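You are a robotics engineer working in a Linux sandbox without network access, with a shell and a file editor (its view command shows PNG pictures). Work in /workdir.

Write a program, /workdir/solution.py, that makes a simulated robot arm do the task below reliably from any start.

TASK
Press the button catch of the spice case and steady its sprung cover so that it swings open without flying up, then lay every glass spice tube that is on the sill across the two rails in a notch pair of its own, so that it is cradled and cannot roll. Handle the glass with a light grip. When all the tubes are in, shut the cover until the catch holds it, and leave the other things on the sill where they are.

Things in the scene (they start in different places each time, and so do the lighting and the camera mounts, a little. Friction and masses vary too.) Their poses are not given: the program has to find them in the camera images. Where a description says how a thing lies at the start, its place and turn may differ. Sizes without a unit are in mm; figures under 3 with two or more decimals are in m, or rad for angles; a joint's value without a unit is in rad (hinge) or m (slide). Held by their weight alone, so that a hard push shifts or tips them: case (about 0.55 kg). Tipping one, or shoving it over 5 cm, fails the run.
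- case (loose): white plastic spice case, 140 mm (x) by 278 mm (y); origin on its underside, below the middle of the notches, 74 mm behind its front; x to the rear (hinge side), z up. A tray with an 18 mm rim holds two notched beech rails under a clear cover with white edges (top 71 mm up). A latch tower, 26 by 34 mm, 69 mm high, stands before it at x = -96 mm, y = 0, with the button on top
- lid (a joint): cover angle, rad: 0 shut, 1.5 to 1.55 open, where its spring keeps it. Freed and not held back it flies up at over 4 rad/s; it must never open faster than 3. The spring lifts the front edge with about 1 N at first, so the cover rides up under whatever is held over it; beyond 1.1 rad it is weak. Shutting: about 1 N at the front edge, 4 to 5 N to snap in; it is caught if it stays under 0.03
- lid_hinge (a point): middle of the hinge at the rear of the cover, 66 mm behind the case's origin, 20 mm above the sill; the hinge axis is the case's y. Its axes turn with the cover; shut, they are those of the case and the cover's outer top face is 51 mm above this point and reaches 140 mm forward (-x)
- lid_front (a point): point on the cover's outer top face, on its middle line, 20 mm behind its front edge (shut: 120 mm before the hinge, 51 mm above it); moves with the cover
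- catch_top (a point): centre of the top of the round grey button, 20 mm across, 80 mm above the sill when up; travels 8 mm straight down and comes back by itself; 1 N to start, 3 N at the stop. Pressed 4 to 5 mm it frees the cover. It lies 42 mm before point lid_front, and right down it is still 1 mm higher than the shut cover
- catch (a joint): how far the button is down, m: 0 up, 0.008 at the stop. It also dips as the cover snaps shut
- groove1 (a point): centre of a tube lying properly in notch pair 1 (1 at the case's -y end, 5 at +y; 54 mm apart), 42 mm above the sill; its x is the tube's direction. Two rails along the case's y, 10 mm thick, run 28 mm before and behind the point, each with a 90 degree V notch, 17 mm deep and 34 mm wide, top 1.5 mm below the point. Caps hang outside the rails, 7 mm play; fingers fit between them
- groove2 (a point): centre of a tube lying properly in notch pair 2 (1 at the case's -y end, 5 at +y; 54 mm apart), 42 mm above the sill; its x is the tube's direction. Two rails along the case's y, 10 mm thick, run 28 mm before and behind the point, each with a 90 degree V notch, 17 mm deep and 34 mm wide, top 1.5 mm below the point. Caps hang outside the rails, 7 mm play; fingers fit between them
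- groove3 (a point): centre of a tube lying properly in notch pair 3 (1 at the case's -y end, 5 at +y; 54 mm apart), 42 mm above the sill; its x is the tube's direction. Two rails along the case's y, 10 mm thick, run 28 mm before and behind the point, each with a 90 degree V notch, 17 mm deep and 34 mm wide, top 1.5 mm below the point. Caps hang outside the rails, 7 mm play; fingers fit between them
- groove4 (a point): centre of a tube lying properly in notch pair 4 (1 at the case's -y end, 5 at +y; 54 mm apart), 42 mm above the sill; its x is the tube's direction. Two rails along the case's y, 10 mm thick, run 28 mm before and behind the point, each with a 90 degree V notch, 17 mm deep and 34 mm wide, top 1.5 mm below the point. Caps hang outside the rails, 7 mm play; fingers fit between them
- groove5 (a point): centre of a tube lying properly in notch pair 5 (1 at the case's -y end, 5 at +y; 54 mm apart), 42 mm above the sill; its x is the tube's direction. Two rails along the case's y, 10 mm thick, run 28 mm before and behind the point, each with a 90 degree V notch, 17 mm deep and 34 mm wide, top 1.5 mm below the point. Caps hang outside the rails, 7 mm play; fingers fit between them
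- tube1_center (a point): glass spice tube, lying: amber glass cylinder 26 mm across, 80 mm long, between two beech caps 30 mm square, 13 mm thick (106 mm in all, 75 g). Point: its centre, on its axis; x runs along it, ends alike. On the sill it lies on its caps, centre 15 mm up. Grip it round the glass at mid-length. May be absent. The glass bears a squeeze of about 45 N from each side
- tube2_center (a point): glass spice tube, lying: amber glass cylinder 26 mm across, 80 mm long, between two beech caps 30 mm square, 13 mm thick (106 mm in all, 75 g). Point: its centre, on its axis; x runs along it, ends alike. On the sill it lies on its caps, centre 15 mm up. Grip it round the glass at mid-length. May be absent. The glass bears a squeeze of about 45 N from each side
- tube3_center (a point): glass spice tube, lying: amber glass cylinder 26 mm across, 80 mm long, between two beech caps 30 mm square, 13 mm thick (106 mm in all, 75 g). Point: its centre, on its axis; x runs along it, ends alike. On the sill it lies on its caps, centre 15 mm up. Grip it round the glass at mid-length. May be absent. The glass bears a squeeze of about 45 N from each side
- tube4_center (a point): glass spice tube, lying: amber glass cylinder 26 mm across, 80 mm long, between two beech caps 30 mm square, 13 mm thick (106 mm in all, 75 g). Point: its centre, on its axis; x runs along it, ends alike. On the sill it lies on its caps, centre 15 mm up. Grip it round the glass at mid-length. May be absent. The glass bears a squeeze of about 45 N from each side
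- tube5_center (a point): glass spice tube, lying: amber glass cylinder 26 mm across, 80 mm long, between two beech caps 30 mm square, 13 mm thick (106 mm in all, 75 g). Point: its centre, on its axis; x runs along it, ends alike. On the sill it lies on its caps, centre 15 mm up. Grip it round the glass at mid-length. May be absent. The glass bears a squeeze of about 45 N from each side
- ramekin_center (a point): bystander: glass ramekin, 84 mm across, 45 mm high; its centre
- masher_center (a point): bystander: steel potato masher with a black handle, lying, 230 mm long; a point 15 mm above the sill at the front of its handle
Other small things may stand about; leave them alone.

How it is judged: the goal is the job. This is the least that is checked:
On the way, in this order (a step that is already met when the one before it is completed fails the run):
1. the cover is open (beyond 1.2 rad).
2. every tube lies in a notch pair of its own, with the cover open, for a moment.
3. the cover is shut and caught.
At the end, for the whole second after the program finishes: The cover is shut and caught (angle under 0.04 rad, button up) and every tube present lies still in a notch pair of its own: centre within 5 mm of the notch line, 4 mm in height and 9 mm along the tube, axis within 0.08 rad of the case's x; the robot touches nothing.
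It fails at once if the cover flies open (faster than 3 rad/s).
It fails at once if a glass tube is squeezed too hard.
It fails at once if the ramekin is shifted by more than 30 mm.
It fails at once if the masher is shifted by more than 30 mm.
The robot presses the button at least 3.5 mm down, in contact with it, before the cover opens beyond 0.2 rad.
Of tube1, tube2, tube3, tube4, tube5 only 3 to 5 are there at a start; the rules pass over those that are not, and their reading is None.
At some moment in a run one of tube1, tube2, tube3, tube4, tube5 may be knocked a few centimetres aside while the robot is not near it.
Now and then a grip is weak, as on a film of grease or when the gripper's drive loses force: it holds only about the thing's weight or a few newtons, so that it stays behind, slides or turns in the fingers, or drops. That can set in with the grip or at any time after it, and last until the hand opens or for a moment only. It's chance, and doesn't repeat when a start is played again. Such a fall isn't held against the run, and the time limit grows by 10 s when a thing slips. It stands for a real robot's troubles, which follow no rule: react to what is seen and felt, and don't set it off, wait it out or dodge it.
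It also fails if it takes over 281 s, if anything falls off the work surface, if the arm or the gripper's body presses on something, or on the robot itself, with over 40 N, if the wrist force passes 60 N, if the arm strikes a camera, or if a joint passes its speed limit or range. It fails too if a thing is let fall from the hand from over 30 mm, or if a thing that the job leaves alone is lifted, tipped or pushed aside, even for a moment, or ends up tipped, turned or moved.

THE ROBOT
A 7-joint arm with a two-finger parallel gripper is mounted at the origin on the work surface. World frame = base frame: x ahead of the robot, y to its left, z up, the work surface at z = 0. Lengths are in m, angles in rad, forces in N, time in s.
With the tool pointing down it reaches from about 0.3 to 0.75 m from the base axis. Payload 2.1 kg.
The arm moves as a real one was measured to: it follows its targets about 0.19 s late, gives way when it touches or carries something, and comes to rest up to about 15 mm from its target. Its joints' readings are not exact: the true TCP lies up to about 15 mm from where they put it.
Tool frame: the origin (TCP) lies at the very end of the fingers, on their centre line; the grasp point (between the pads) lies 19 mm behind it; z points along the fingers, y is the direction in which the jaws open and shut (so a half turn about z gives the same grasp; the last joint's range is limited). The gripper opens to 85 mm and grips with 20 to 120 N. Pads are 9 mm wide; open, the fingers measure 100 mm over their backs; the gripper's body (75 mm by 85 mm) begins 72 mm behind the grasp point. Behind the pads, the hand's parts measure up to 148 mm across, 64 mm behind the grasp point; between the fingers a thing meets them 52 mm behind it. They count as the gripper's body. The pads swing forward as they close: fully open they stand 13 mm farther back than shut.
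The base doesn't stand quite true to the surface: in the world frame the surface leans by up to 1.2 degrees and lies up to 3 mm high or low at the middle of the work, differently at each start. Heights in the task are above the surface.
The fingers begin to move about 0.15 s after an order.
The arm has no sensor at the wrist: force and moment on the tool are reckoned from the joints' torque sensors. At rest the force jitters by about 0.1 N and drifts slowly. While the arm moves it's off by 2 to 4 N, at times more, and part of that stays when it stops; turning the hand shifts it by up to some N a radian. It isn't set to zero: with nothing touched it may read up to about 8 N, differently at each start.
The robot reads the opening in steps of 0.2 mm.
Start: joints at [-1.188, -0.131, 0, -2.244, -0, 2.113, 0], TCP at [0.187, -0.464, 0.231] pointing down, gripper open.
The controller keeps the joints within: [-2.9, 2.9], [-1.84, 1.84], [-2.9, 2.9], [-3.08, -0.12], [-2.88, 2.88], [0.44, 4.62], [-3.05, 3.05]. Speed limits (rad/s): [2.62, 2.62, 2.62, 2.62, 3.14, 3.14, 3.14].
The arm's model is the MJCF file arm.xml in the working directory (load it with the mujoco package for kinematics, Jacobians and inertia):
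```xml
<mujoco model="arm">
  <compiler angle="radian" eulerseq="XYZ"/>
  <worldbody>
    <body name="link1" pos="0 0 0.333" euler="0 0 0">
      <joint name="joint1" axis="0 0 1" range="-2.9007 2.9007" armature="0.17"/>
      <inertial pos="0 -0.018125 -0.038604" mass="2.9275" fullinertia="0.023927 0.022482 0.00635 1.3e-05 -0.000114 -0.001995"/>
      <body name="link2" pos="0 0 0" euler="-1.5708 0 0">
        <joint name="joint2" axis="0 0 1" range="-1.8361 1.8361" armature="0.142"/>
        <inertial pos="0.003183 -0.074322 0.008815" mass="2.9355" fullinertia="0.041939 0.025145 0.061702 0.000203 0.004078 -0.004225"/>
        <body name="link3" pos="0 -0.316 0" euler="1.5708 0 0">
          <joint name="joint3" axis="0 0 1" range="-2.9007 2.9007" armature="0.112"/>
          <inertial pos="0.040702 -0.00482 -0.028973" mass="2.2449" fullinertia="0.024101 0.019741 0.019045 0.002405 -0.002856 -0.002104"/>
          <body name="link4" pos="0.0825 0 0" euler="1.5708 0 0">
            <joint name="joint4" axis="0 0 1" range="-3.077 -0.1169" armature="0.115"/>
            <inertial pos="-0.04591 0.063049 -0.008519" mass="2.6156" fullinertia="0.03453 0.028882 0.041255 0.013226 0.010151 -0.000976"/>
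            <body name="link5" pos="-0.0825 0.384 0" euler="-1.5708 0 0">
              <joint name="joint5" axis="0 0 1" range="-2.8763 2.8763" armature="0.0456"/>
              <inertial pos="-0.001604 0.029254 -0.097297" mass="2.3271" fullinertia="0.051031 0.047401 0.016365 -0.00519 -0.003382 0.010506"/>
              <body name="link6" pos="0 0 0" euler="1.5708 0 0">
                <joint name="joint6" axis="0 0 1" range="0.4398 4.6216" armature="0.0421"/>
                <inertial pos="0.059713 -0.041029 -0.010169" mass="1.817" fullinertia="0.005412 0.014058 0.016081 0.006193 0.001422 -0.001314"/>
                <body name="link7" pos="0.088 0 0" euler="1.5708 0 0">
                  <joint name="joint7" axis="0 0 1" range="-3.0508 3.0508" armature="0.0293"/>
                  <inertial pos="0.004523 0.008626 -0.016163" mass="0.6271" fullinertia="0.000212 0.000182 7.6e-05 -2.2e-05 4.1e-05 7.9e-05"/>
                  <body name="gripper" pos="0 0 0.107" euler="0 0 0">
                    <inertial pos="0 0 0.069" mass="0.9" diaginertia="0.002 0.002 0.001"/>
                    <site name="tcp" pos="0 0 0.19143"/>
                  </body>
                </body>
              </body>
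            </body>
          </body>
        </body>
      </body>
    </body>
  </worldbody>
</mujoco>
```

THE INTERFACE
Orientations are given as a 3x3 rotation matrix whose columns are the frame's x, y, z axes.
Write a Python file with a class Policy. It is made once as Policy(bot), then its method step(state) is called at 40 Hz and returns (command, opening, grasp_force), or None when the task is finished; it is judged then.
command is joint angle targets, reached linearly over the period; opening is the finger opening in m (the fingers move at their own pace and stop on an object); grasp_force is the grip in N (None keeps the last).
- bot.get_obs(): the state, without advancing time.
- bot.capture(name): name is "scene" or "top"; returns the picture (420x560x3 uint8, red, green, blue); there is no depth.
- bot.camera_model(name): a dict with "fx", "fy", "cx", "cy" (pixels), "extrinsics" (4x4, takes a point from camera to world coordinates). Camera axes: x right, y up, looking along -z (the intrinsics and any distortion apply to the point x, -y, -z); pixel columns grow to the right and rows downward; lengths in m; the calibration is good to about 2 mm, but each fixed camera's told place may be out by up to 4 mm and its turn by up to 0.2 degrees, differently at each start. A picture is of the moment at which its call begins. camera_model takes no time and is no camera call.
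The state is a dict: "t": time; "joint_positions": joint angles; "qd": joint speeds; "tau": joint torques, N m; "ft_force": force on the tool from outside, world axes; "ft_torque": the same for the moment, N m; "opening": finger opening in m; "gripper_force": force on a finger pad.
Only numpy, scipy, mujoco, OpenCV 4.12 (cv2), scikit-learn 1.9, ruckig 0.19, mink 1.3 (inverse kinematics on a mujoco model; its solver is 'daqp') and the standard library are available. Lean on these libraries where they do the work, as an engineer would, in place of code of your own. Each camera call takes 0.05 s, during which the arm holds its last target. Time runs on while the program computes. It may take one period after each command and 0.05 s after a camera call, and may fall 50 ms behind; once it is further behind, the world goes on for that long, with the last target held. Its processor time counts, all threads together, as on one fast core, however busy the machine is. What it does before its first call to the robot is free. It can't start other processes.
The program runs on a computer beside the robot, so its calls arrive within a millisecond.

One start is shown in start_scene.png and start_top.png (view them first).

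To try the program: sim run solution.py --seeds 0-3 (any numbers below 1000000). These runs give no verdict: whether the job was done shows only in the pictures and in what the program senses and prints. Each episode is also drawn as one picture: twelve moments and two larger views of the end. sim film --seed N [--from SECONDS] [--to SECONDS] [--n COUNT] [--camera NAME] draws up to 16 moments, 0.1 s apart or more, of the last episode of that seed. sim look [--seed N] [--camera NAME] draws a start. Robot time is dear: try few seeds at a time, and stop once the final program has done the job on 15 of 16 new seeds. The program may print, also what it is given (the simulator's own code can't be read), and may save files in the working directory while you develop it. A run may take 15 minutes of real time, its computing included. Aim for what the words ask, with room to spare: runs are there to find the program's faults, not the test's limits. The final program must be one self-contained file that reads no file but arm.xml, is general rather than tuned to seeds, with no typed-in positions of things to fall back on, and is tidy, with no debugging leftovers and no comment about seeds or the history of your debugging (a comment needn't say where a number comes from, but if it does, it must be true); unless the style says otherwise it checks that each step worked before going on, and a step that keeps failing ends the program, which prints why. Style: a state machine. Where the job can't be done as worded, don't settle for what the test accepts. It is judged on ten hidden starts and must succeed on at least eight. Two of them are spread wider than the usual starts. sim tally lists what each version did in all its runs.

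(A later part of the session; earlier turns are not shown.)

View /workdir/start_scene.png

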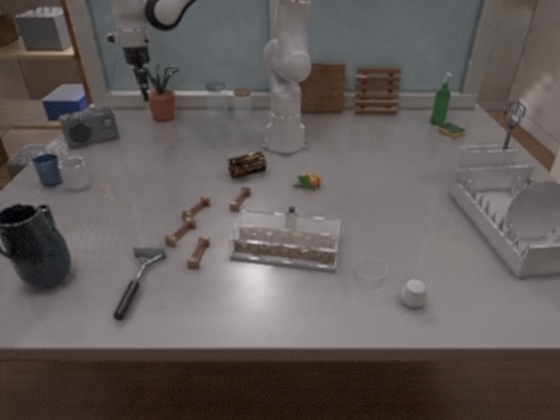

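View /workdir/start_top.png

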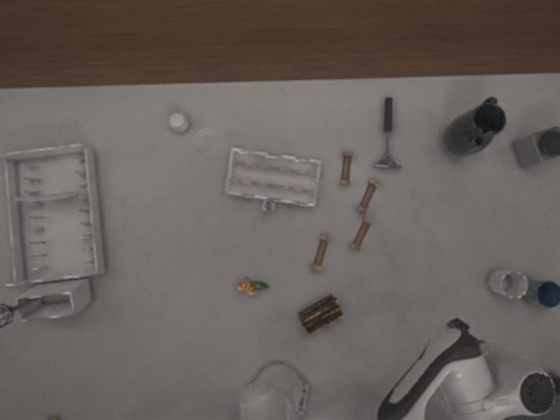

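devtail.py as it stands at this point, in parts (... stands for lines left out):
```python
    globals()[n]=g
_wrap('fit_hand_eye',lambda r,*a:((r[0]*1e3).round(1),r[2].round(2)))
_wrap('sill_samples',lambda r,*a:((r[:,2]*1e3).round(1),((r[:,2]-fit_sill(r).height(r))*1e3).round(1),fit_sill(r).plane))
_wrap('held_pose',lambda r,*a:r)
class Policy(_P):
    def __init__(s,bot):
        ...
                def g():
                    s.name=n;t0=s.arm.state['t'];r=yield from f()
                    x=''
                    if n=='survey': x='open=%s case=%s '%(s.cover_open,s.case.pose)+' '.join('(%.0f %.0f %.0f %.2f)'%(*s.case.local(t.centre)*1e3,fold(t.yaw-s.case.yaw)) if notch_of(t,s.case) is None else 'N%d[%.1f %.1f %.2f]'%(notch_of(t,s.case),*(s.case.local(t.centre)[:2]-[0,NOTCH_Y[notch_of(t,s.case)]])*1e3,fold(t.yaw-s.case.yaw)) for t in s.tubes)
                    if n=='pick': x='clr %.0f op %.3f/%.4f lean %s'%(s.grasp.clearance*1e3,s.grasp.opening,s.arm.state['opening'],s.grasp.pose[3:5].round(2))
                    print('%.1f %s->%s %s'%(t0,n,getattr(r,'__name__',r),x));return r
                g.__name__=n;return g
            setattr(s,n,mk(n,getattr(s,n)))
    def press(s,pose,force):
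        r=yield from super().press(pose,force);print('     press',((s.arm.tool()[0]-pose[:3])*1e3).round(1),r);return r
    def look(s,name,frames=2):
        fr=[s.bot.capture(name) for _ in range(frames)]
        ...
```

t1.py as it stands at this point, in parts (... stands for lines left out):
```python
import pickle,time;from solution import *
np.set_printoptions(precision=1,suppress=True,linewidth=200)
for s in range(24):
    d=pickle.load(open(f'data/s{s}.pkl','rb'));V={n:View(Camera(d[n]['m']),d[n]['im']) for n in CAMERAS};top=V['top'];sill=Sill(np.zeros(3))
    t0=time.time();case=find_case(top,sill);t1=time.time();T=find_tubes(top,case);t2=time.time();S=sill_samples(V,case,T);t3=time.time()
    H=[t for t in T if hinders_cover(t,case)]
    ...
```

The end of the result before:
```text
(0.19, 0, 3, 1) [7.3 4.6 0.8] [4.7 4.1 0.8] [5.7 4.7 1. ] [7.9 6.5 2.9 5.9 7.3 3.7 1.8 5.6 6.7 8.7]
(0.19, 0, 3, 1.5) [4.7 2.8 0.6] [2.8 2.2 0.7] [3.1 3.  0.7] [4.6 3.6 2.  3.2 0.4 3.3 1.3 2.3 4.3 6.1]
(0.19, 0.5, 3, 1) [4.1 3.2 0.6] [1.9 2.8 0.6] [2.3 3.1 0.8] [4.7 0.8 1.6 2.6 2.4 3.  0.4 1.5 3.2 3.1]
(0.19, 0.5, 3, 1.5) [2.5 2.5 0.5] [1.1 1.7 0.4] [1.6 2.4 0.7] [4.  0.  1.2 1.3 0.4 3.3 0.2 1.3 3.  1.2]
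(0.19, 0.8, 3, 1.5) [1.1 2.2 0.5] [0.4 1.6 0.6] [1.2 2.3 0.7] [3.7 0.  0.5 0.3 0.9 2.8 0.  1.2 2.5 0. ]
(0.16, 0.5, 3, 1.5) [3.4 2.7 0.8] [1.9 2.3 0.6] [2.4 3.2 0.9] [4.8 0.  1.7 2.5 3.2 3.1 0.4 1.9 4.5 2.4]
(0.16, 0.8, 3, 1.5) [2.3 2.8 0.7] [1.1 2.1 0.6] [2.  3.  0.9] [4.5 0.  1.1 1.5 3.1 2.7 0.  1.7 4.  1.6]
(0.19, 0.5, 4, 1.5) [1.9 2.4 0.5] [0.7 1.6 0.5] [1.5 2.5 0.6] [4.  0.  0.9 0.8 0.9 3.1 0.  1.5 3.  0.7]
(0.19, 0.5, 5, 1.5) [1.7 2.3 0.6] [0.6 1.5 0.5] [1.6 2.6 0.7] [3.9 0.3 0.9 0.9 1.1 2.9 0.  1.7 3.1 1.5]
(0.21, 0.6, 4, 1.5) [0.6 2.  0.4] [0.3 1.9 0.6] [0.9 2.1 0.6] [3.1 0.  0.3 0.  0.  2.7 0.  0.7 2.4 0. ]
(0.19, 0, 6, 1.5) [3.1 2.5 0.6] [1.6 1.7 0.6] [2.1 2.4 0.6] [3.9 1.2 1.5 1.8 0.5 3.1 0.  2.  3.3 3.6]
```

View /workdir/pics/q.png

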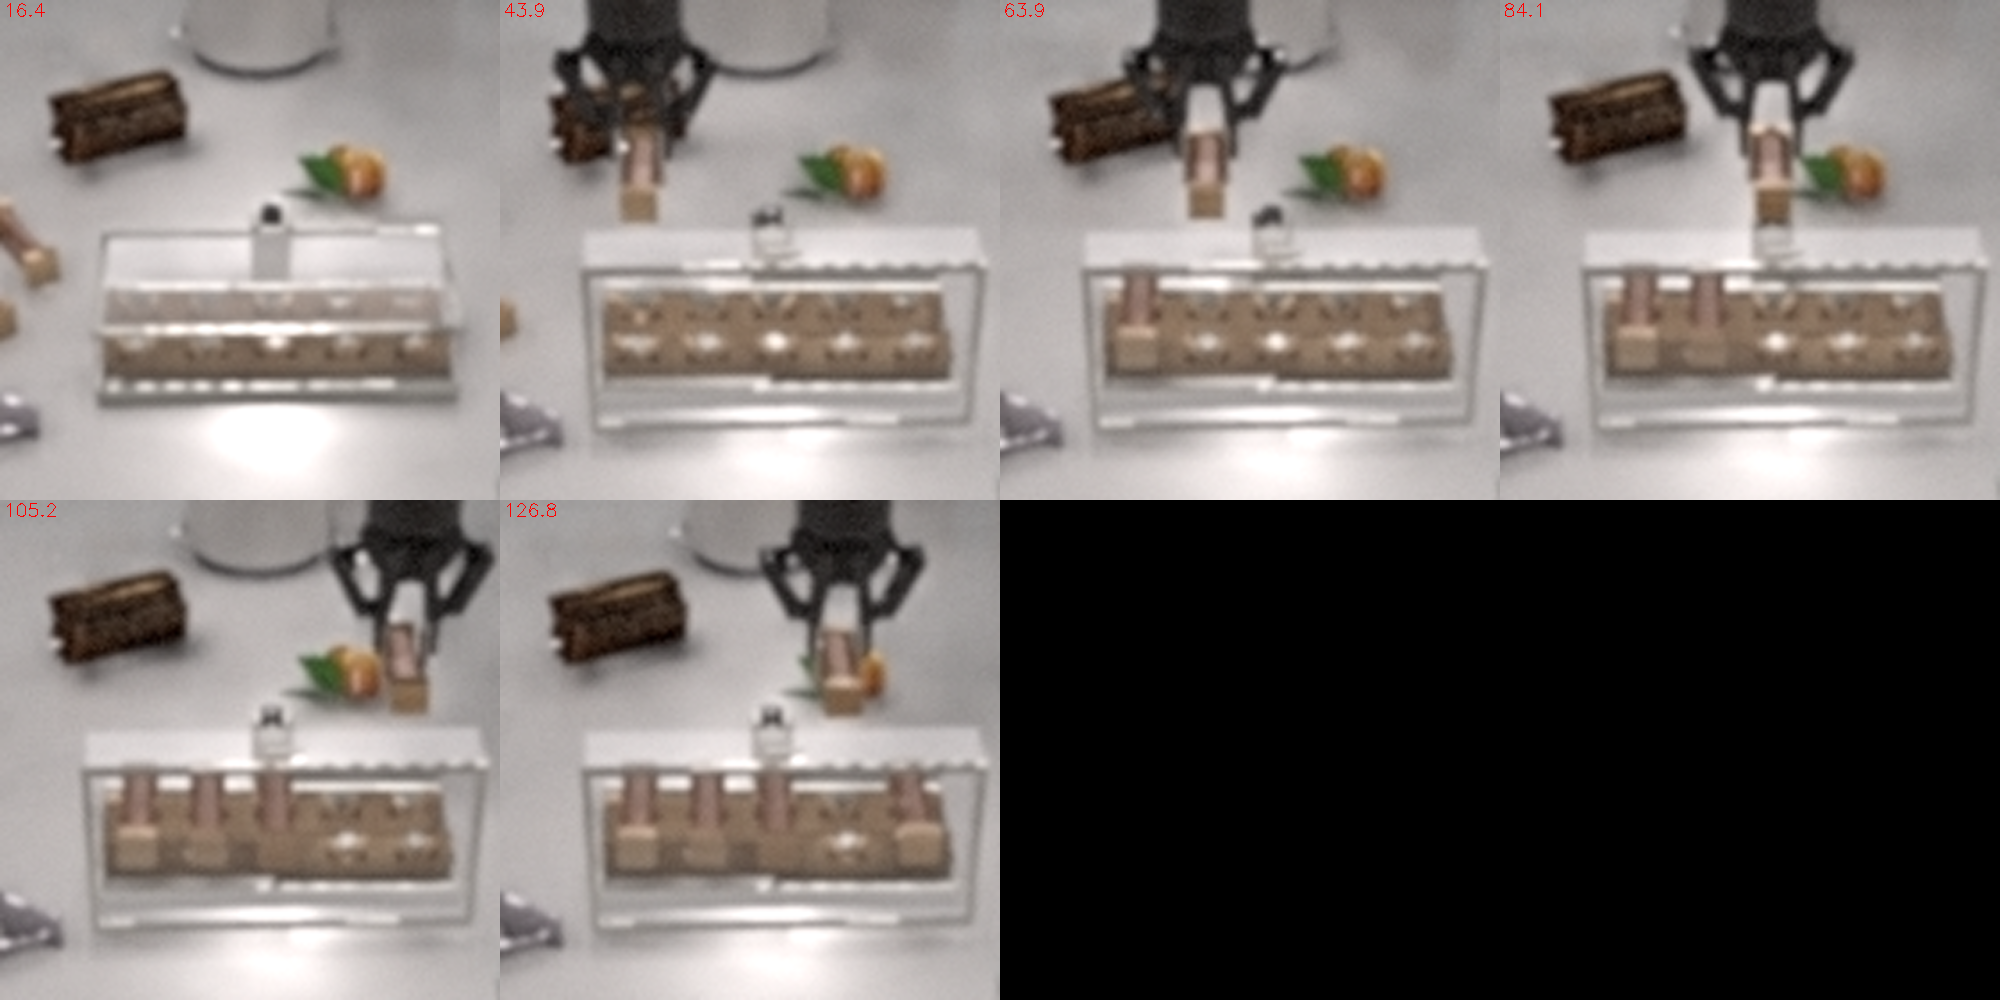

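```bash
cd /workdir; cat > ed.py <<'E'
s=open('solution.py').read()
def rep(a,b):
    global s
    assert s.count(a)==1,(s.count(a),a)
    s=s.replace(a,b)
def between(a,b,new):
    global s
    i=s.index(a);j=s.index(b,i);s=s[:i]+new+s[j:]
def save(): open('solution.py','w').write(s)
E
cat > e1.py <<'E'
from ed import *
between("def cover_is_open","def has_moved",'''def cover_strip(top, case):
    """Brightness profile across the strip behind the hinge, which only an open cover hides."""
    x, y = np.meshgrid(np.arange(0.078, 0.135, 0.002), np.linspace(-0.1, 0.1, 41), indexing="ij")
    points = case.world(np.dstack([x, y, np.full(x.shape, 0.16)]))
    return np.median(np.log(top.camera.sample(top.grey, points) + 8), axis=1)


def cover_is_open(top, top_when_shut, case):
    return np.ptp(cover_strip(top, case) - cover_strip(top_when_shut, case)) > 0.05


''')
rep('''def free_spot(top, case, near):''','''def clutter_map(top):
    """1 where the top view is clearly darker or lighter than the sill round about, 0 where not."""
    ground = cv2.medianBlur(top.grey.astype(np.uint8), 51)
    return np.clip((np.abs(np.log((top.grey + 8) / (ground + np.float32(8)))) - 0.1) / 0.2, 0, 1)


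def free_spot(top, case, near):''')
rep('GRIP_DEPTH = 0.010 ','GRIP_DEPTH = 0.011 ')
between('class Obstacles:','def hinders_cover','''class Obstacles:
    """The case with its cover and the tubes that the hand must stay clear of."""

    def __init__(self, case, cover_open, tubes=()):
        self.case, self.tubes = case, tubes
        self.angle = COVER_OPEN if cover_open else 0.0

    @staticmethod
    def swept(poses, shape):
        return np.vstack([pose[:3] + shape @ tool_axes(pose).T for pose in poses])

    def clearance(self, poses, shape):
        points = self.swept(poses, shape)
        local = self.case.local(points)
        gaps = [cover_distance(local, self.angle),
                box_distance(local, (BUTTON[0] - 0.013, -0.017, 0), (BUTTON[0] + 0.013, 0.017, BUTTON[2]))]
        low = local[local[:, 2] < RAIL_TOP + 0.01]
        for margin in (0.0, 0.002, 0.004, 0.006):
            height = support(low + box((-margin, margin), (-margin, margin), (0,))[:, None], []).max(axis=0)
            gaps.append(np.maximum(low[:, 2] - height, margin - 0.002)[height > TRAY_FLOOR])
        size = np.array([TUBE_HALF, CAP_HALF, CAP_HALF])
        gaps += [box_distance((points - t.centre) @ turn(t.yaw, t.pitch), -size, size) for t in self.tubes]
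        return np.concatenate(gaps).min()

    def route(self, start, goal, shape):
        """Waypoints between two raised poses: straight, round the case's front, or over the cover."""
        def before_case(pose):
            x, y, z = self.case.local(pose[:3])
            return np.r_[self.case.world([min(x, -0.1), y, z]), pose[3:]]

        def high(pose):
            return raised(pose, max(0, OVER_COVER_Z - self.case.local(pose[:3])[2]))

        for way in ([goal], [before_case(start), before_case(goal), goal]):
            poses = np.vstack([np.linspace(a, b, 20) for a, b in zip([start] + way, way)])
            if cover_distance(self.case.local(self.swept(poses, shape)), self.angle).min() > 0.02:
                return way
        return [high(start), high(goal), goal]


@dataclass
class Grasp:
    tube: Tube
    pose: np.ndarray
    opening: float
    clearance: float
    cost: float


# Ways to take a tube as (drawback, opening, shift along it, roll, twist, depth), best first.
GRASP_STYLES = sorted(
    (0.1 * (0.042 - opening) + 0.25 * abs(shift) + 0.025 * (abs(roll) + abs(twist)) + 0.5 * (GRIP_DEPTH - depth),
     opening, shift, roll, twist, depth - 0.02 * abs(roll))
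    for opening, shift, roll, twist, depth in product(
        (0.042, 0.034), (0.0, -0.007, 0.007, -0.014, 0.014), (0.0, -0.15, 0.15), (0.0, -0.15, 0.15), (GRIP_DEPTH, 0.005)))


def plan_grasp(tube, obstacles, top):
    """The plainest grasp that keeps the hand clear of the obstacles and the fingers off
    whatever else the top view shows beside the tube."""
    case = obstacles.case
    yaw = case.yaw + fold(tube.yaw - case.yaw)
    along, across = turn(yaw)[:2, :2].T
    level = -tube.pitch * np.sign(np.cos(yaw - tube.yaw))
    enough = 0.006
    best = None
    for drawback, opening, shift, roll, twist, depth in GRASP_STYLES:
        if best is not None and drawback >= best.cost:
            break
        pose = np.r_[tube.world([shift, 0, 0]), roll * along + level * across, yaw + twist]
        pose[:3] += tool_axes(pose)[:, 2] * (depth + tip_setback(2 * GLASS_RADIUS))
        room = obstacles.clearance([raised(pose, h) for h in np.arange(0, 0.13, 0.02)], hand_points(opening))
        sides = np.linspace(0.021, opening / 2 + PAD_THICK + 0.004, 5)
        pads = [box(shift + np.linspace(-0.008, 0.008, 5), side * sides, (0,)) for side in (-1, 1)]
        crowded = top.camera.sample(top.clutter, tube.world(pads)).mean(axis=1).sum()
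        cost = drawback + 2 * max(enough - room, 0) + 0.01 * (room < 0) + 0.012 * crowded
        if best is None or cost < best.cost:
            best = Grasp(tube, pose, opening, room, cost)
    return best


''')
between('def clutter_map','def free_spot','')
rep('''        self.warmth = self.chroma.sum(axis=2)
''','''        self.warmth = self.chroma.sum(axis=2)

    @cached_property
    def clutter(self):
        """1 where the picture is clearly darker or lighter than the sill round about, 0 where not."""
        ground = cv2.medianBlur(self.grey.astype(np.uint8), 51).astype(np.float32)
        return np.clip((np.abs(np.log((self.grey + 8) / (ground + 8))) - 0.1) / 0.2, 0, 1)
''')
rep("from dataclasses import dataclass\n","from dataclasses import dataclass\nfrom functools import cached_property\nfrom itertools import product\n")
between('def hinders_cover','# ------------------------------------------------------------------------------ the arm','''def hinders_cover(tube, case, top):
    """Whether the open cover would come near the tube or bar the hand from it."""
    local = case.local(np.vstack(tube.solids()))
    if cover_distance(local, COVER_OPEN).min() < 0.015:
        return True
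    grasp = plan_grasp(tube, Obstacles(case, False), top)
    way = [raised(grasp.pose, h) for h in np.arange(0, 0.13, 0.02)]
    return cover_distance(case.local(Obstacles.swept(way, hand_points(grasp.opening))), COVER_OPEN).min() < 0.008


''')
rep("LAG, PREVIEW = 0.19, 3","LAG, PREVIEW = 0.205, 4")
between("    def command(self","    def move(self, waypoints, speed, stop",'''    def command(self, now, ahead, rate, acceleration):
        """Joint targets that make up for the arm's lag, inertia and friction and for what error is left."""
        q = self.joints()
        error = now - q
        self.integral = np.clip(self.integral + 3 * DT * np.clip(error, -0.005, 0.005), -0.03, 0.03)
        jacobian = self.jacobian(q)
        torque = np.zeros(7)
        mujoco.mj_mulM(self.model, self.data, torque, acceleration)
        torque += self.FRICTION * np.tanh((rate + 3 * error) / 0.01)
        stiffness = jacobian.T * self.TOOL_STIFFNESS @ jacobian + np.diag(self.JOINT_STIFFNESS)
        target = (ahead + (self.LAG - self.PREVIEW * DT) * rate + 0.6 * np.linalg.solve(stiffness, torque)
                  + 0.55 * error + self.integral)
        return np.clip(target - self.offsets, *self.LIMITS)

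''')
rep('''        self.forward(q)
        mujoco.mj_comPos(self.model, self.data)
''','''        self.data.qpos[:] = q
        mujoco.mj_fwdPosition(self.model, self.data)
''')
rep("openings=None, blend=0.6","openings=None, blend=0.8")
rep("        resting = self.force()\n","        accelerations = np.gradient(rates, DT, axis=0)\n        resting = self.force()\n")
rep("path[ahead], rates[ahead])","path[ahead], rates[ahead], accelerations[ahead])")
rep("self.reference, self.reference, np.zeros(7))","self.reference, self.reference, np.zeros(7), np.zeros(7))")
rep("self.cover_open, []).route","self.cover_open).route")
between("    def measure(self)","    def holding(self",'''    def measure(self):
        """Find the case, count the tubes and fit the sill's plane to them."""
        self.attempt("find the case")
        yield from self.move([self.PARK], self.FAST)
        self.views = {name: self.look(name, 3) for name in CAMERAS}
        self.top_when_shut = top = self.views["top"]
        self.case = find_case(top, Sill(np.zeros(3)))
        if self.case is None:
            return self.measure
        self.tubes = find_tubes(top, self.case)
        self.tube_count = len(self.tubes)
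        self.sill = fit_sill(sill_samples(self.views, self.case, self.tubes))
        self.case = Case(self.sill, self.case.pose)
        return self.survey

    def survey(self):
        """Get out of the way, see how things stand and choose what to do next."""
        if self.arm.opening == 0:
            yield from self.arm.set_opening(0.036)
        if np.abs(self.arm.pose - self.PARK).max() > 1e-3:
            yield from self.rise(2 * self.SLOW)
            if not (yield from self.travel(self.PARK)):
                return self.survey
        self.views = {name: self.look(name, 3) for name in CAMERAS}
        top = self.views["top"]
        self.cover_open = cover_is_open(top, self.top_when_shut, self.case)
        if self.loaded and not self.cover_open:
            return None
        self.tubes = find_tubes(top, self.case)
        self.case = fit_case(top, self.sill, self.case, self.tubes)
        self.tube_count = max(self.tube_count, len(self.tubes))
        laid = {notch_of(tube, self.case) for tube in self.tubes} - {None}
        if len(laid) > self.most_laid:
            self.most_laid, self.tries["move a tube into place"] = len(laid), 0
        if self.cover_open:
            waiting = [tube for tube in self.tubes if notch_of(tube, self.case) is None]
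        else:
            waiting = [tube for tube in self.tubes if hinders_cover(tube, self.case, top)]
        if waiting:
            return self.choose(waiting)
        if not self.cover_open:
            return self.open_cover
        if len(laid) < max(self.tube_count, FEWEST_TUBES):
            self.attempt("find every tube")
            return self.survey
        return self.shut_cover

    def choose(self, waiting):
        """Plan the grasp of the tube that is best taken next: one astray in the case comes first."""
        self.attempt("move a tube into place")
        grasps = [plan_grasp(tube, Obstacles(self.case, self.cover_open, [t for t in self.tubes if t is not tube]),
                             self.views["top"]) for tube in waiting]

        def order(grasp):
            x, y, _ = np.abs(self.case.local(grasp.tube.centre))
            return grasp.clearance < 0, x > 0.1 or y > CASE_HALF_WIDTH, round(grasp.cost / 0.005), y

        self.grasp = min(grasps, key=order)
        if self.grasp.clearance < -0.008:
            raise Failure("a tube lies where the fingers have no room")
        self.goal = self.free_notch(self.grasp.tube) if self.cover_open else None
        return self.pick

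    def pick(self):
        """Take the chosen tube, unless it has been knocked aside since it was seen."""
        grasp, arm = self.grasp, self.arm
        arm.opening = grasp.opening
        if not (yield from self.travel(self.aloft(grasp.pose))):
            return self.survey
        self.looked_twice = not self.looked_twice and has_moved(self.views["scene"], self.look("scene"), grasp.tube)
        if self.looked_twice:
            return self.survey
        if not (yield from self.move([raised(grasp.pose, 0.04)], 2 * self.SLOW, limit=10, blend=0.6)):
            return self.survey
        yield from arm.settle(0.0012)
        if not (yield from self.move([grasp.pose], 0.6 * self.SLOW, limit=6, blend=0.5)):
            if arm.pose[2] > grasp.pose[2] + 0.005:
                return self.survey
        yield from arm.settle(0.0012, 0.8)
        yield from arm.set_opening(0.0)
        if abs(arm.state["opening"] - HELD_OPENING) > 0.003:
            yield from arm.set_opening(grasp.opening)
            return self.survey
        position, axes = arm.tool()
        self.held = (grasp.tube.centre - position) @ axes * (1, 0, 1)
        if not (yield from self.rise(1.5 * self.SLOW)):
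            return self.survey if self.dropped() else self.put_back
        return self.set_down if self.goal is None else self.lay

''')
rep('''    def over_case(self''','''    def rise(self, speed):
        """Go straight up to carrying height."""
        goal = self.aloft(self.arm.pose)
        return goal[2] < self.arm.pose[2] + 0.002 or (yield from self.move([goal], speed, blend=0.6))

    def over_case(self''')
rep("yield from self.move([self.aloft(self.arm.pose)], self.SLOW)\n","yield from self.rise(self.SLOW)\n")
rep("GRIP_FORCE = 22.0\n","GRIP_FORCE = 22.0\nHELD_OPENING = 0.0245       # what the opening reads with the pads pressed on the glass\n")
rep("0.013, 0.040, 0.015, 0.053\n","0.013, 0.040, 0.015, 0.053\nFEWEST_TUBES = 3\n")
rep('''{"calibrate": 2, "open the cover": 3, "shut the cover": 3, "find every tube": 3,
             "move a tube into place": 5, "keep clear of obstacles": 3}''','''{"calibrate": 2, "find the case": 2, "open the cover": 3, "shut the cover": 3,
             "find every tube": 3, "move a tube into place": 7, "keep clear of obstacles": 3}''')
rep("self.views = self.sill = self.case = self.grasp = self.goal = None","self.views = self.top_when_shut = self.sill = self.case = None\n        self.grasp = self.goal = self.held = None")
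rep("self.cover_open = self.loaded = False","self.cover_open = self.loaded = self.looked_twice = False")
between("        yield from arm.settle(0.003)\n        position, axes","    def put_back",'''        yield from arm.settle(0.003, 0.5)
        position, axes = arm.tool()
        expected = Tube(position + axes @ self.held, self.case.yaw)
        if abs(turn_in_hand(self.look("scene"), self.views["scene"], expected)) > 0.45 and not self.regrasped:
            self.regrasped = True
            return self.set_down
        self.regrasped = False
        if not (yield from self.move([at(-0.025, carry), at(0, GROOVE_Z + 0.025)], 1.5 * self.SLOW, limit=10, blend=0.6)):
            return self.survey if self.dropped() else self.set_down
        yield from arm.settle()
        yield from self.move([at(0, GROOVE_Z + 0.001)], 2 * self.CREEP, limit=4.5, blend=0.4)
        yield from arm.settle(0.0015, 0.4)
        yield from arm.set_opening(0.04)
        yield from self.move([at(0, GROOVE_Z + 0.04), at(-0.03, carry + 0.005), at(-0.07, carry + 0.015)],
                             2 * self.SLOW, blend=0.6)
        return self.survey

''')
rep("self.loaded = self.looked_twice = False","self.loaded = self.looked_twice = self.regrasped = False")
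rep('''def held_pose(scene, empty, expected):
    """How far the held tube has sunk and turned in the fingers, as the scene camera sees it."""''','''def turn_in_hand(scene, empty, expected):
    """By how much the held tube has turned between the pads, roughly: it is seen end on."""''')
rep("return refine(residual, start, [0.001, 0.03])","return refine(residual, start, [0.001, 0.03])[1]")
between("        yield from self.move([raised(shut, 0.018)]","        angles = np.linspace(0.16",'''        if not (yield from self.move([raised(shut, 0.018)], self.SLOW, limit=8, blend=0.6)):
            return self.survey
        yield from arm.settle()
        yield from self.press([raised(shut, -0.012)], shut[2] + 0.003, 7.0)
        yield from self.swing(narrow)
        return self.survey

    def press(self, way, height, force):
        """Creep along until the hand meets this force below this height, or twice as much above it."""
        def pressed(change):
            return change[2] > (force if self.arm.tool()[0][2] < height else 2 * force)
        yield from self.arm.move(way, self.CREEP, pressed, blend=0.3)
        yield from self.arm.hold(0.2)

    def swing(self, opening):
        """Rise along the cover's arc, so that it can open no faster than the hand lets it, and lift off."""
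        if not (yield from self.move([self.on_cover(0.12, opening)], 1.5 * self.CREEP, limit=30, blend=0.4)):
            raise Failure("the hand met something while steadying the cover")
''')
rep("self.SLOW, blend=0.4)\n        self.cover_open = True","self.SLOW, blend=0.6)\n        self.cover_open = True")
rep("self.move([behind], self.SLOW, limit=6, blend=0.4)","self.move([behind], self.SLOW, limit=6, blend=0.6)")
rep('''            yield from self.press(self.on_cover(0.0, FULL_OPEN), 9.0 + 2 * self.tries["shut the cover"])''','''            shut = self.on_cover(0.0, FULL_OPEN)
            yield from self.press([shut, raised(shut, -0.015)], shut[2] + 0.002, 9.0 + 2 * self.tries["shut the cover"])''')
rep("limit=8, blend=0.4)\n        yield from self.arm.settle(0.002, 0.5)\n        yield from self.arm.set_opening(0.046)","limit=8, blend=0.6)\n        yield from self.arm.settle(0.002, 0.5)\n        yield from self.arm.set_opening(0.042)")
rep('''    return Sill(least_squares(residual, np.zeros(3), loss="soft_l1", x_scale=0.01).x)''','''    return Sill(robust_fit(residual, np.full(3, 0.01)))''')
rep('''    x = np.zeros(len(spread))
    for loss in ("soft_l1", "cauchy"):
        x = least_squares(lambda x: np.r_[errors(x).ravel() / 0.3, x / spread / 2], x, loss=loss, x_scale=spread).x
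''','''    x = robust_fit(lambda x: np.r_[errors(x).ravel() / 0.3, x / spread / 2], spread)
''')
rep('''def soften(''','''def robust_fit(residual, scales):
    """Least squares from zero that ends up ignoring outliers."""
    x = np.zeros(len(scales))
    for loss in ("soft_l1", "cauchy"):
        x = least_squares(residual, x, loss=loss, x_scale=scales).x
    return x


def soften(''')
rep("samples[:, 2]) / 0.001, plane / (0.005, 0.012, 0.012)]","samples[:, 2]) / 0.0015, plane / (0.008, 0.02, 0.02)]")
save()
E
python e1.py; python - <<'E'
s=open('/workdir/devtail.py').read()
s=s.replace("_wrap('held_pose',lambda r,*a:r)","_wrap('turn_in_hand',lambda r,*a:round(r,2))\n_cio=cover_is_open\ndef cover_is_open(a,b,c):\n    global _c;_c=np.ptp(cover_strip(a,c)-cover_strip(b,c));return _cio(a,b,c)")
s=s.replace("'open=%s case=%s '%(s.cover_open,","'open=%.3f case=%s '%(_c,")
s=s.replace("def press(s,pose,force):","def press(s,way,h,force):").replace("super().press(pose,force);print('     press',((s.arm.tool()[0]-pose[:3])*1e3).round(1),r)","super().press(way,h,force);print('     press',((s.arm.tool()[0]-s.on_cover(0,s.arm.opening)[:3])*1e3).round(1))")
s=s.replace("lean %s'%(","held %s lean %s'%(").replace("s.arm.state['opening'],s.grasp","s.arm.state['opening'],None if s.held is None else (s.held*1e3).round(1),s.grasp")
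open('/workdir/devtail.py','w').write(s)
E
cat > t1.py <<'E'
import pickle,time;from solution import *
np.set_printoptions(precision=1,suppress=True,linewidth=200)
def sty(g): return '(%.0f o%.0f s%.0f c%.1f)'%(g.clearance*1e3,g.opening*1e3,(g.pose[:3]-g.tube.centre)@turn(g.tube.yaw)[:,0]*1e3,g.cost*1e3)
for s in range(24):
    d=pickle.load(open(f'data/s{s}.pkl','rb'));V={n:View(Camera(d[n]['m']),d[n]['im']) for n in CAMERAS};top=V['top'];sill=Sill(np.zeros(3))
    case=find_case(top,sill);T=find_tubes(top,case);t0=time.time()
    H=[t for t in T if hinders_cover(t,case,top)]
    print(s,[(case.local(t.centre)*1e3,sty(plan_grasp(t,Obstacles(case,False,[]),top))) for t in H],*[sty(plan_grasp(t,Obstacles(case,True,[o for o in T if o is not t]),top)) for t in T],round(time.time()-t0,2))
E
python t1.py; ./go.sh 12,13,15
```

```text
0 [] (42 o42 s0 c0.0) (85 o42 s0 c0.0) (71 o42 s0 c0.0) (56 o42 s0 c0.0) (104 o42 s0 c0.0) 0.02
1 [(array([110. , 193.2,  15. ]), '(26 o42 s0 c0.0)')] (4 o42 s0 c8.4) (56 o42 s0 c0.0) (105 o42 s0 c0.0) (84 o42 s0 c0.0) (56 o42 s0 c0.0) 0.11
2 [] (59 o42 s0 c0.0) (48 o42 s0 c0.0) (25 o42 s0 c0.0) (17 o42 s0 c0.0) (70 o42 s0 c0.0) 0.02
3 [] (86 o42 s0 c0.0) (128 o42 s0 c0.0) (90 o42 s0 c0.0) (27 o42 s0 c0.0) (22 o42 s0 c0.0) 0.02
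4 [] (61 o42 s0 c0.0) (132 o42 s0 c0.0) (73 o42 s0 c0.0) (46 o42 s0 c0.0) (32 o42 s0 c0.0) 0.02
5 [(array([110.3, 159.6,  15. ]), '(8 o42 s-14 c3.5)')] (64 o42 s0 c0.0) (43 o42 s0 c0.0) (-10 o42 s14 c50.2) (83 o42 s0 c0.0) (59 o42 s0 c0.0) 0.23
6 [] (76 o42 s0 c0.0) (72 o42 s0 c0.0) (94 o42 s0 c0.0) 0.01
7 [] (57 o42 s0 c0.0) (39 o42 s0 c0.0) (32 o42 s0 c0.0) 0.01
8 [] (90 o42 s0 c0.0) (67 o42 s0 c0.0) (120 o42 s0 c0.0) (99 o42 s0 c0.0) 0.01
9 [] (81 o42 s0 c0.0) (66 o42 s0 c0.0) (53 o42 s0 c0.0) 0.01
10 [] (277 o42 s0 c0.0) (174 o42 s0 c0.0) (84 o42 s0 c0.0) 0.01
11 [] (10 o42 s0 c0.0) (60 o42 s0 c0.0) (58 o42 s0 c0.0) (47 o42 s0 c0.0) 0.01
12 [] (50 o42 s0 c0.9) (53 o42 s0 c0.7) (79 o42 s0 c0.2) (161 o42 s0 c0.0) 0.02
13 [(array([112.6, 144.7,  15. ]), '(5 o34 s0 c2.9)')] (44 o42 s0 c0.0) (97 o42 s0 c0.0) (46 o42 s0 c0.0) (-5 o42 s14 c42.3) 0.2
14 [] (71 o42 s0 c0.0) (88 o42 s0 c0.0) (86 o42 s0 c0.0) 0.01
15 [] (147 o42 s0 c0.0) (117 o42 s0 c0.0) (99 o42 s0 c0.0) 0.01
16 [] (135 o42 s0 c0.0) (161 o42 s0 c4.6) (60 o42 s0 c0.0) (83 o42 s0 c0.0) (41 o42 s0 c0.0) 0.05
17 [] (56 o42 s0 c0.0) (273 o42 s0 c0.0) (106 o42 s0 c0.0) (20 o42 s0 c0.0) 0.01
18 [] (101 o42 s0 c0.0) (49 o42 s0 c0.0) (171 o42 s0 c0.0) (12 o42 s0 c0.0) (46 o42 s0 c0.0) 0.02
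19 [] (107 o42 s0 c0.0) (114 o42 s0 c0.0) (85 o42 s0 c0.0) (126 o42 s0 c0.0) 0.01
20 [] (126 o42 s0 c0.0) (56 o42 s0 c0.0) (84 o42 s0 c0.0) (85 o42 s0 c0.0) (67 o42 s0 c0.0) 0.02
21 [] (71 o42 s0 c0.0) (89 o42 s0 c0.0) (95 o42 s0 c0.0) 0.01
22 [] (277 o42 s0 c0.0) (56 o42 s0 c0.0) (57 o42 s0 c0.0) (51 o42 s0 c0.1) (38 o42 s0 c0.0) 0.02
23 [] (82 o42 s0 c0.0) (112 o42 s0 c0.0) (154 o42 s0 c0.0) (73 o42 s0 c0.0) (24 o42 s0 c0.0) 0.02
seed 12: ran (77.78 s, 5.28 s of it while the program computed)
  peaks (forces smoothed over 0.04 s; joint_speed as a share of its limit): {'wrist_N': 7.89, 'joint_speed': 0.6}
  printed:
         fit_hand_eye (array([ 0.5, 11.5, -1.1, -5. , 16.7,  6.4,  0. ]), array([0.09, 0.03, 0.13, 0.09, 0.15, 0.06, 0.06, 0.07, 0.03]))
    0.0 calibrate->measure 
         sill_samples (array([ 4.6,  3.2, -8.4, -4.6,  2.6]), array([ 0.5, -0.8, -9.4, -0.4,  1.5]), array([-0.001 ,  0.0266, -0.0041]))
    13.2 measure->survey 
    15.6 survey->open_cover open=0.006 case=[ 0.6064  0.1744 -0.1281] (99 -285 15 -0.51) (-189 182 15 -1.25)
         press [0.4 0.5 1.1]
    15.6 open_cover->survey 
    30.8 survey->pick open=0.134 case=[ 0.6087  0.1692 -0.1299] (96 -280 15 -0.51) (-192 187 15 -1.25)
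    33.6 pick->lay clr 165 op 0.042/0.0242 held [  0.4   0.  -10.4] lean [0. 0.]
         turn_in_hand 0.09
    42.2 lay->survey 
    51.2 survey->pick open=0.124 case=[ 0.6089  0.1696 -0.1316] (97 -280 15 -0.50) N4[-3.6 1.3 -0.00]
    53.6 pick->lay clr 74 op 0.042/0.0242 held [  0.1  -0.  -10.9] lean [0. 0.]
         turn_in_hand 0.07
    62.0 lay->survey 
    70.9 survey->survey open=0.127 case=[ 0.609   0.1699 -0.1306] N4[-3.5 1.0 -0.00] N0[-0.8 1.5 -0.00]
    72.9 survey->survey open=0.126 case=[ 0.609   0.17   -0.1303] N4[-3.5 1.0 -0.01] N0[-0.8 1.6 -0.00]
    72.9 survey->survey open=0.126 case=[ 0.609   0.1699 -0.1302] N4[-3.5 1.0 -0.00] N0[-0.8 1.6 -0.00]
    Stopped in state survey: could not find every tube in 3 tries.
    KEY 1.37941
seed 13: stopped at 194.12 s: the program stopped with an error, or used up its computing time (194.12 s, 6.75 s of it while the program computed)
  peaks (forces smoothed over 0.04 s; joint_speed as a share of its limit): {'wrist_N': 16.7, 'joint_speed': 0.6}
  printed:
    Traceback (most recent call last):
      File "/workdir/dev.py", line 1250, in step
        k='%.5f'%s.models['top']['extrinsics'][2,3];print('KEY',k);_pk.dump((np.array(s.log),s.shots,s.models),open(f'runs/{k}.pkl','wb'))
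                                                                   ~~~~~~~~^^^^^^^^^^^^^^^^^^^^^^^^^^^^^^^^^^^^^^^^^^^^^^^^^^^^^^^^^^^^^^^
    OSError: [Errno 27] File too large
         fit_hand_eye (array([-0.7,  7.7,  1.7, -7. , 15.9,  4.8,  0. ]), array([0.12, 0.06, 0.1 , 0.19, 0.07, 0.11, 0.07, 0.02, 0.11]))
    0.0 calibrate->measure 
         sill_samples (array([ 0.4,  0.2, -0.1,  2.5,  5.6]), array([-0. , -0.2,  0.1, -0.5,  2.6]), array([ 0.002 , -0.0071,  0.0056]))
    13.4 measure->survey 
    15.8 survey->pick open=0.007 case=[0.5175 0.1933 0.0208] (-72 -541 15 -0.30) (-19 -460 15 -0.93) (111 -405 15 1.04) (112 144 15 -1.24)
    15.8 pick->set_down clr 5 op 0.034/0.0242 held [ 0.   0.  -8.3] lean [0. 0.]
    27.6 set_down->survey 
    33.3 survey->open_cover open=0.014 case=[0.5179 0.1934 0.014 ] (-69 -542 15 -0.30) (-16 -460 15 -0.93) (113 -404 15 1.04) (-4 230 15 0.02)
         press [0.5 0.2 1.2]
    37.5 open_cover->survey 
    50.4 survey->pick open=0.143 case=[0.5196 0.1915 0.0147] (-71 -540 15 -0.30) (-18 -459 15 -0.93) (-6 232 15 0.02) (118 -342 15 1.05)
    53.1 pick->lay clr 54 op 0.042/0.0242 held [  0.3   0.  -11. ] lean [0. 0.]
         turn_in_hand 0.02
    61.8 lay->survey 
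    70.1 survey->pick open=0.147 case=[0.5197 0.1915 0.0143] (-70 -540 15 -0.30) (-18 -458 15 -0.93) (118 -342 15 1.05) N4[0.3 -0.1 -0.00]
    72.3 pick->lay clr 135 op 0.042/0.0242 held [  0.2   0.  -11. ] lean [0. 0.]
         turn_in_hand -0.1
    80.7 lay->survey 
    89.5 survey->pick open=0.146 case=[0.5196 0.1917 0.0115] (-69 -540 15 -0.29) (-17 -459 15 -0.93) N0[0.2 -0.4 -0.01] N4[0.0 -0.0 -0.01]
    91.3 pick->lay clr 46 op 0.042/0.0242 held [ -0.4   0.  -10.5] lean [0. 0.]
         turn_in_hand 0.05
    99.8 lay->survey 
    109.0 survey->pick open=0.144 case=[0.5197 0.1916 0.0116] (-69 -540 15 -0.29) N1[0.7 -0.1 -0.02] N0[0.3 -0.1 -0.00] N4[0.1 -0.1 -0.01]
    110.8 pick->lay clr 352 op 0.042/0.0242 held [ -0.4  -0.  -10.5] lean [0. 0.]
         turn_in_hand 0.02
    119.4 lay->survey 
    129.0 survey->shut_cover open=0.146 case=[0.5199 0.1916 0.0129] N2[0.2 -0.9 0.02] N1[0.4 0.1 -0.02] N0[0.0 -0.1 -0.01] N4[-0.1 -0.1 -0.01]
         press [ 1.4  0.8 -0.5]
    131.0 shut_cover->survey 
    149.0 survey->shut_cover open=0.058 case=[0.521  0.1935 0.0115] N4[-0.1 -1.3 -0.01] N2[0.2 -1.6 -0.01] N0[0.3 -1.1 0.00] N1[1.0 -1.3 -0.01]
         press [ 4.   1.4 -0.8]
    151.7 shut_cover->survey 
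    170.0 survey->shut_cover open=0.062 case=[0.5247 0.1947 0.0066] N0[0.0 -1.3 0.00] N4[0.2 -1.6 -0.00] N2[-0.2 -1.6 -0.01] N1[0.3 -1.1 -0.01]
         press [ 5.4  1.9 -0.9]
    172.7 shut_cover->survey 
    191.2 survey->shut_cover open=0.069 case=[ 0.5291  0.1974 -0.0049] N2[-1.2 -2.4 -0.00] N1[-0.7 -2.1 0.01] N0[-0.8 -2.1 0.01] N4[-1.5 -3.3 0.02]
    Stopped in state shut_cover: could not shut the cover in 3 tries.
    KEY 1.39287
seed 15: ran (141.57 s, 5.53 s of it while the program computed)
  peaks (forces smoothed over 0.04 s; joint_speed as a share of its limit): {'wrist_N': 12.81, 'joint_speed': 0.6}
  printed:
         fit_hand_eye (array([-0.3,  9.1,  0.8, -5.2, 16.7,  5.7, -0. ]), array([0.13, 0.09, 0.04, 0.12, 0.05, 0.05, 0.06, 0.01, 0.07]))
    0.0 calibrate->measure 
         sill_samples (array([-6. ,  5.7, -3.7,  4.9]), array([ 0.2, -0.3, -0.9,  1.5]), array([-0.0014,  0.007 ,  0.0177]))
    13.1 measure->survey 
    15.5 survey->open_cover open=0.010 case=[ 0.5329  0.2535 -0.1821] (117 -535 15 1.55) (-146 171 15 1.15) (67 -341 15 0.55)
         press [0.2 0.5 0.4]
    15.5 open_cover->survey 
    30.8 survey->pick open=0.255 case=[ 0.5344  0.2486 -0.1803] (114 -531 15 1.55) (-148 176 15 1.15) (64 -337 15 0.55)
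    33.7 pick->survey clr 122 op 0.042/0.0420 held None lean [0. 0.]
    37.3 survey->pick open=0.247 case=[ 0.5344  0.2483 -0.1806] (114 -531 15 1.55) (-84 152 15 1.16) (64 -336 15 0.55)
    40.1 pick->lay clr 102 op 0.042/0.0242 held [  0.1   0.  -11. ] lean [0. 0.]
         turn_in_hand 0.1
    49.2 lay->survey 
    57.9 survey->pick open=0.244 case=[ 0.5347  0.2483 -0.1776] (112 -531 15 1.55) (-84 152 15 1.16) N0[0.6 1.5 -0.01]
    59.8 pick->lay clr 336 op 0.042/0.0242 held [  0.2   0.  -10.7] lean [0. 0.]
         turn_in_hand -0.54
    68.3 lay->set_down 
    71.3 set_down->survey 
    76.3 survey->pick open=0.242 case=[ 0.5347  0.2483 -0.1775] (-240 -17 15 0.01) (-84 152 15 1.16) N0[0.5 1.6 -0.01]
    79.8 pick->lay clr 115 op 0.042/0.0238 held [ -0.2   0.  -10.7] lean [0. 0.]
         turn_in_hand -1.57
    89.0 lay->survey 
    96.8 survey->pick open=0.244 case=[ 0.5348  0.2482 -0.1778] (-84 152 15 1.16) N2[-1.6 -0.2 0.02] N0[0.3 1.4 -0.00]
    99.0 pick->lay clr 13 op 0.042/0.0242 held [-13.9   0.  -11.1] lean [0. 0.]
         turn_in_hand 0.11
    107.8 lay->survey 
    116.1 survey->shut_cover open=0.236 case=[ 0.535   0.2485 -0.1797] N4[1.4 0.5 0.00] N2[-1.7 -0.4 0.03] N0[0.4 1.1 -0.00]
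         press [ 1.   1.1 -1.1]
    118.6 shut_cover->survey 
    137.1 survey->None open=0.035 case=[ 0.535   0.2485 -0.1797] N4[1.4 0.5 0.00] N2[-1.7 -0.4 0.03] N0[0.4 1.1 -0.00]
    Done: 3 tubes lie in their notches and the cover is shut.
    KEY 1.38757
seed 12 drawn, picture: /workdir/pics/film_33_12.png
seed 13 drawn, picture: /workdir/pics/film_33_13.png
seed 15 drawn, picture: /workdir/pics/film_33_15.png
3 run
```

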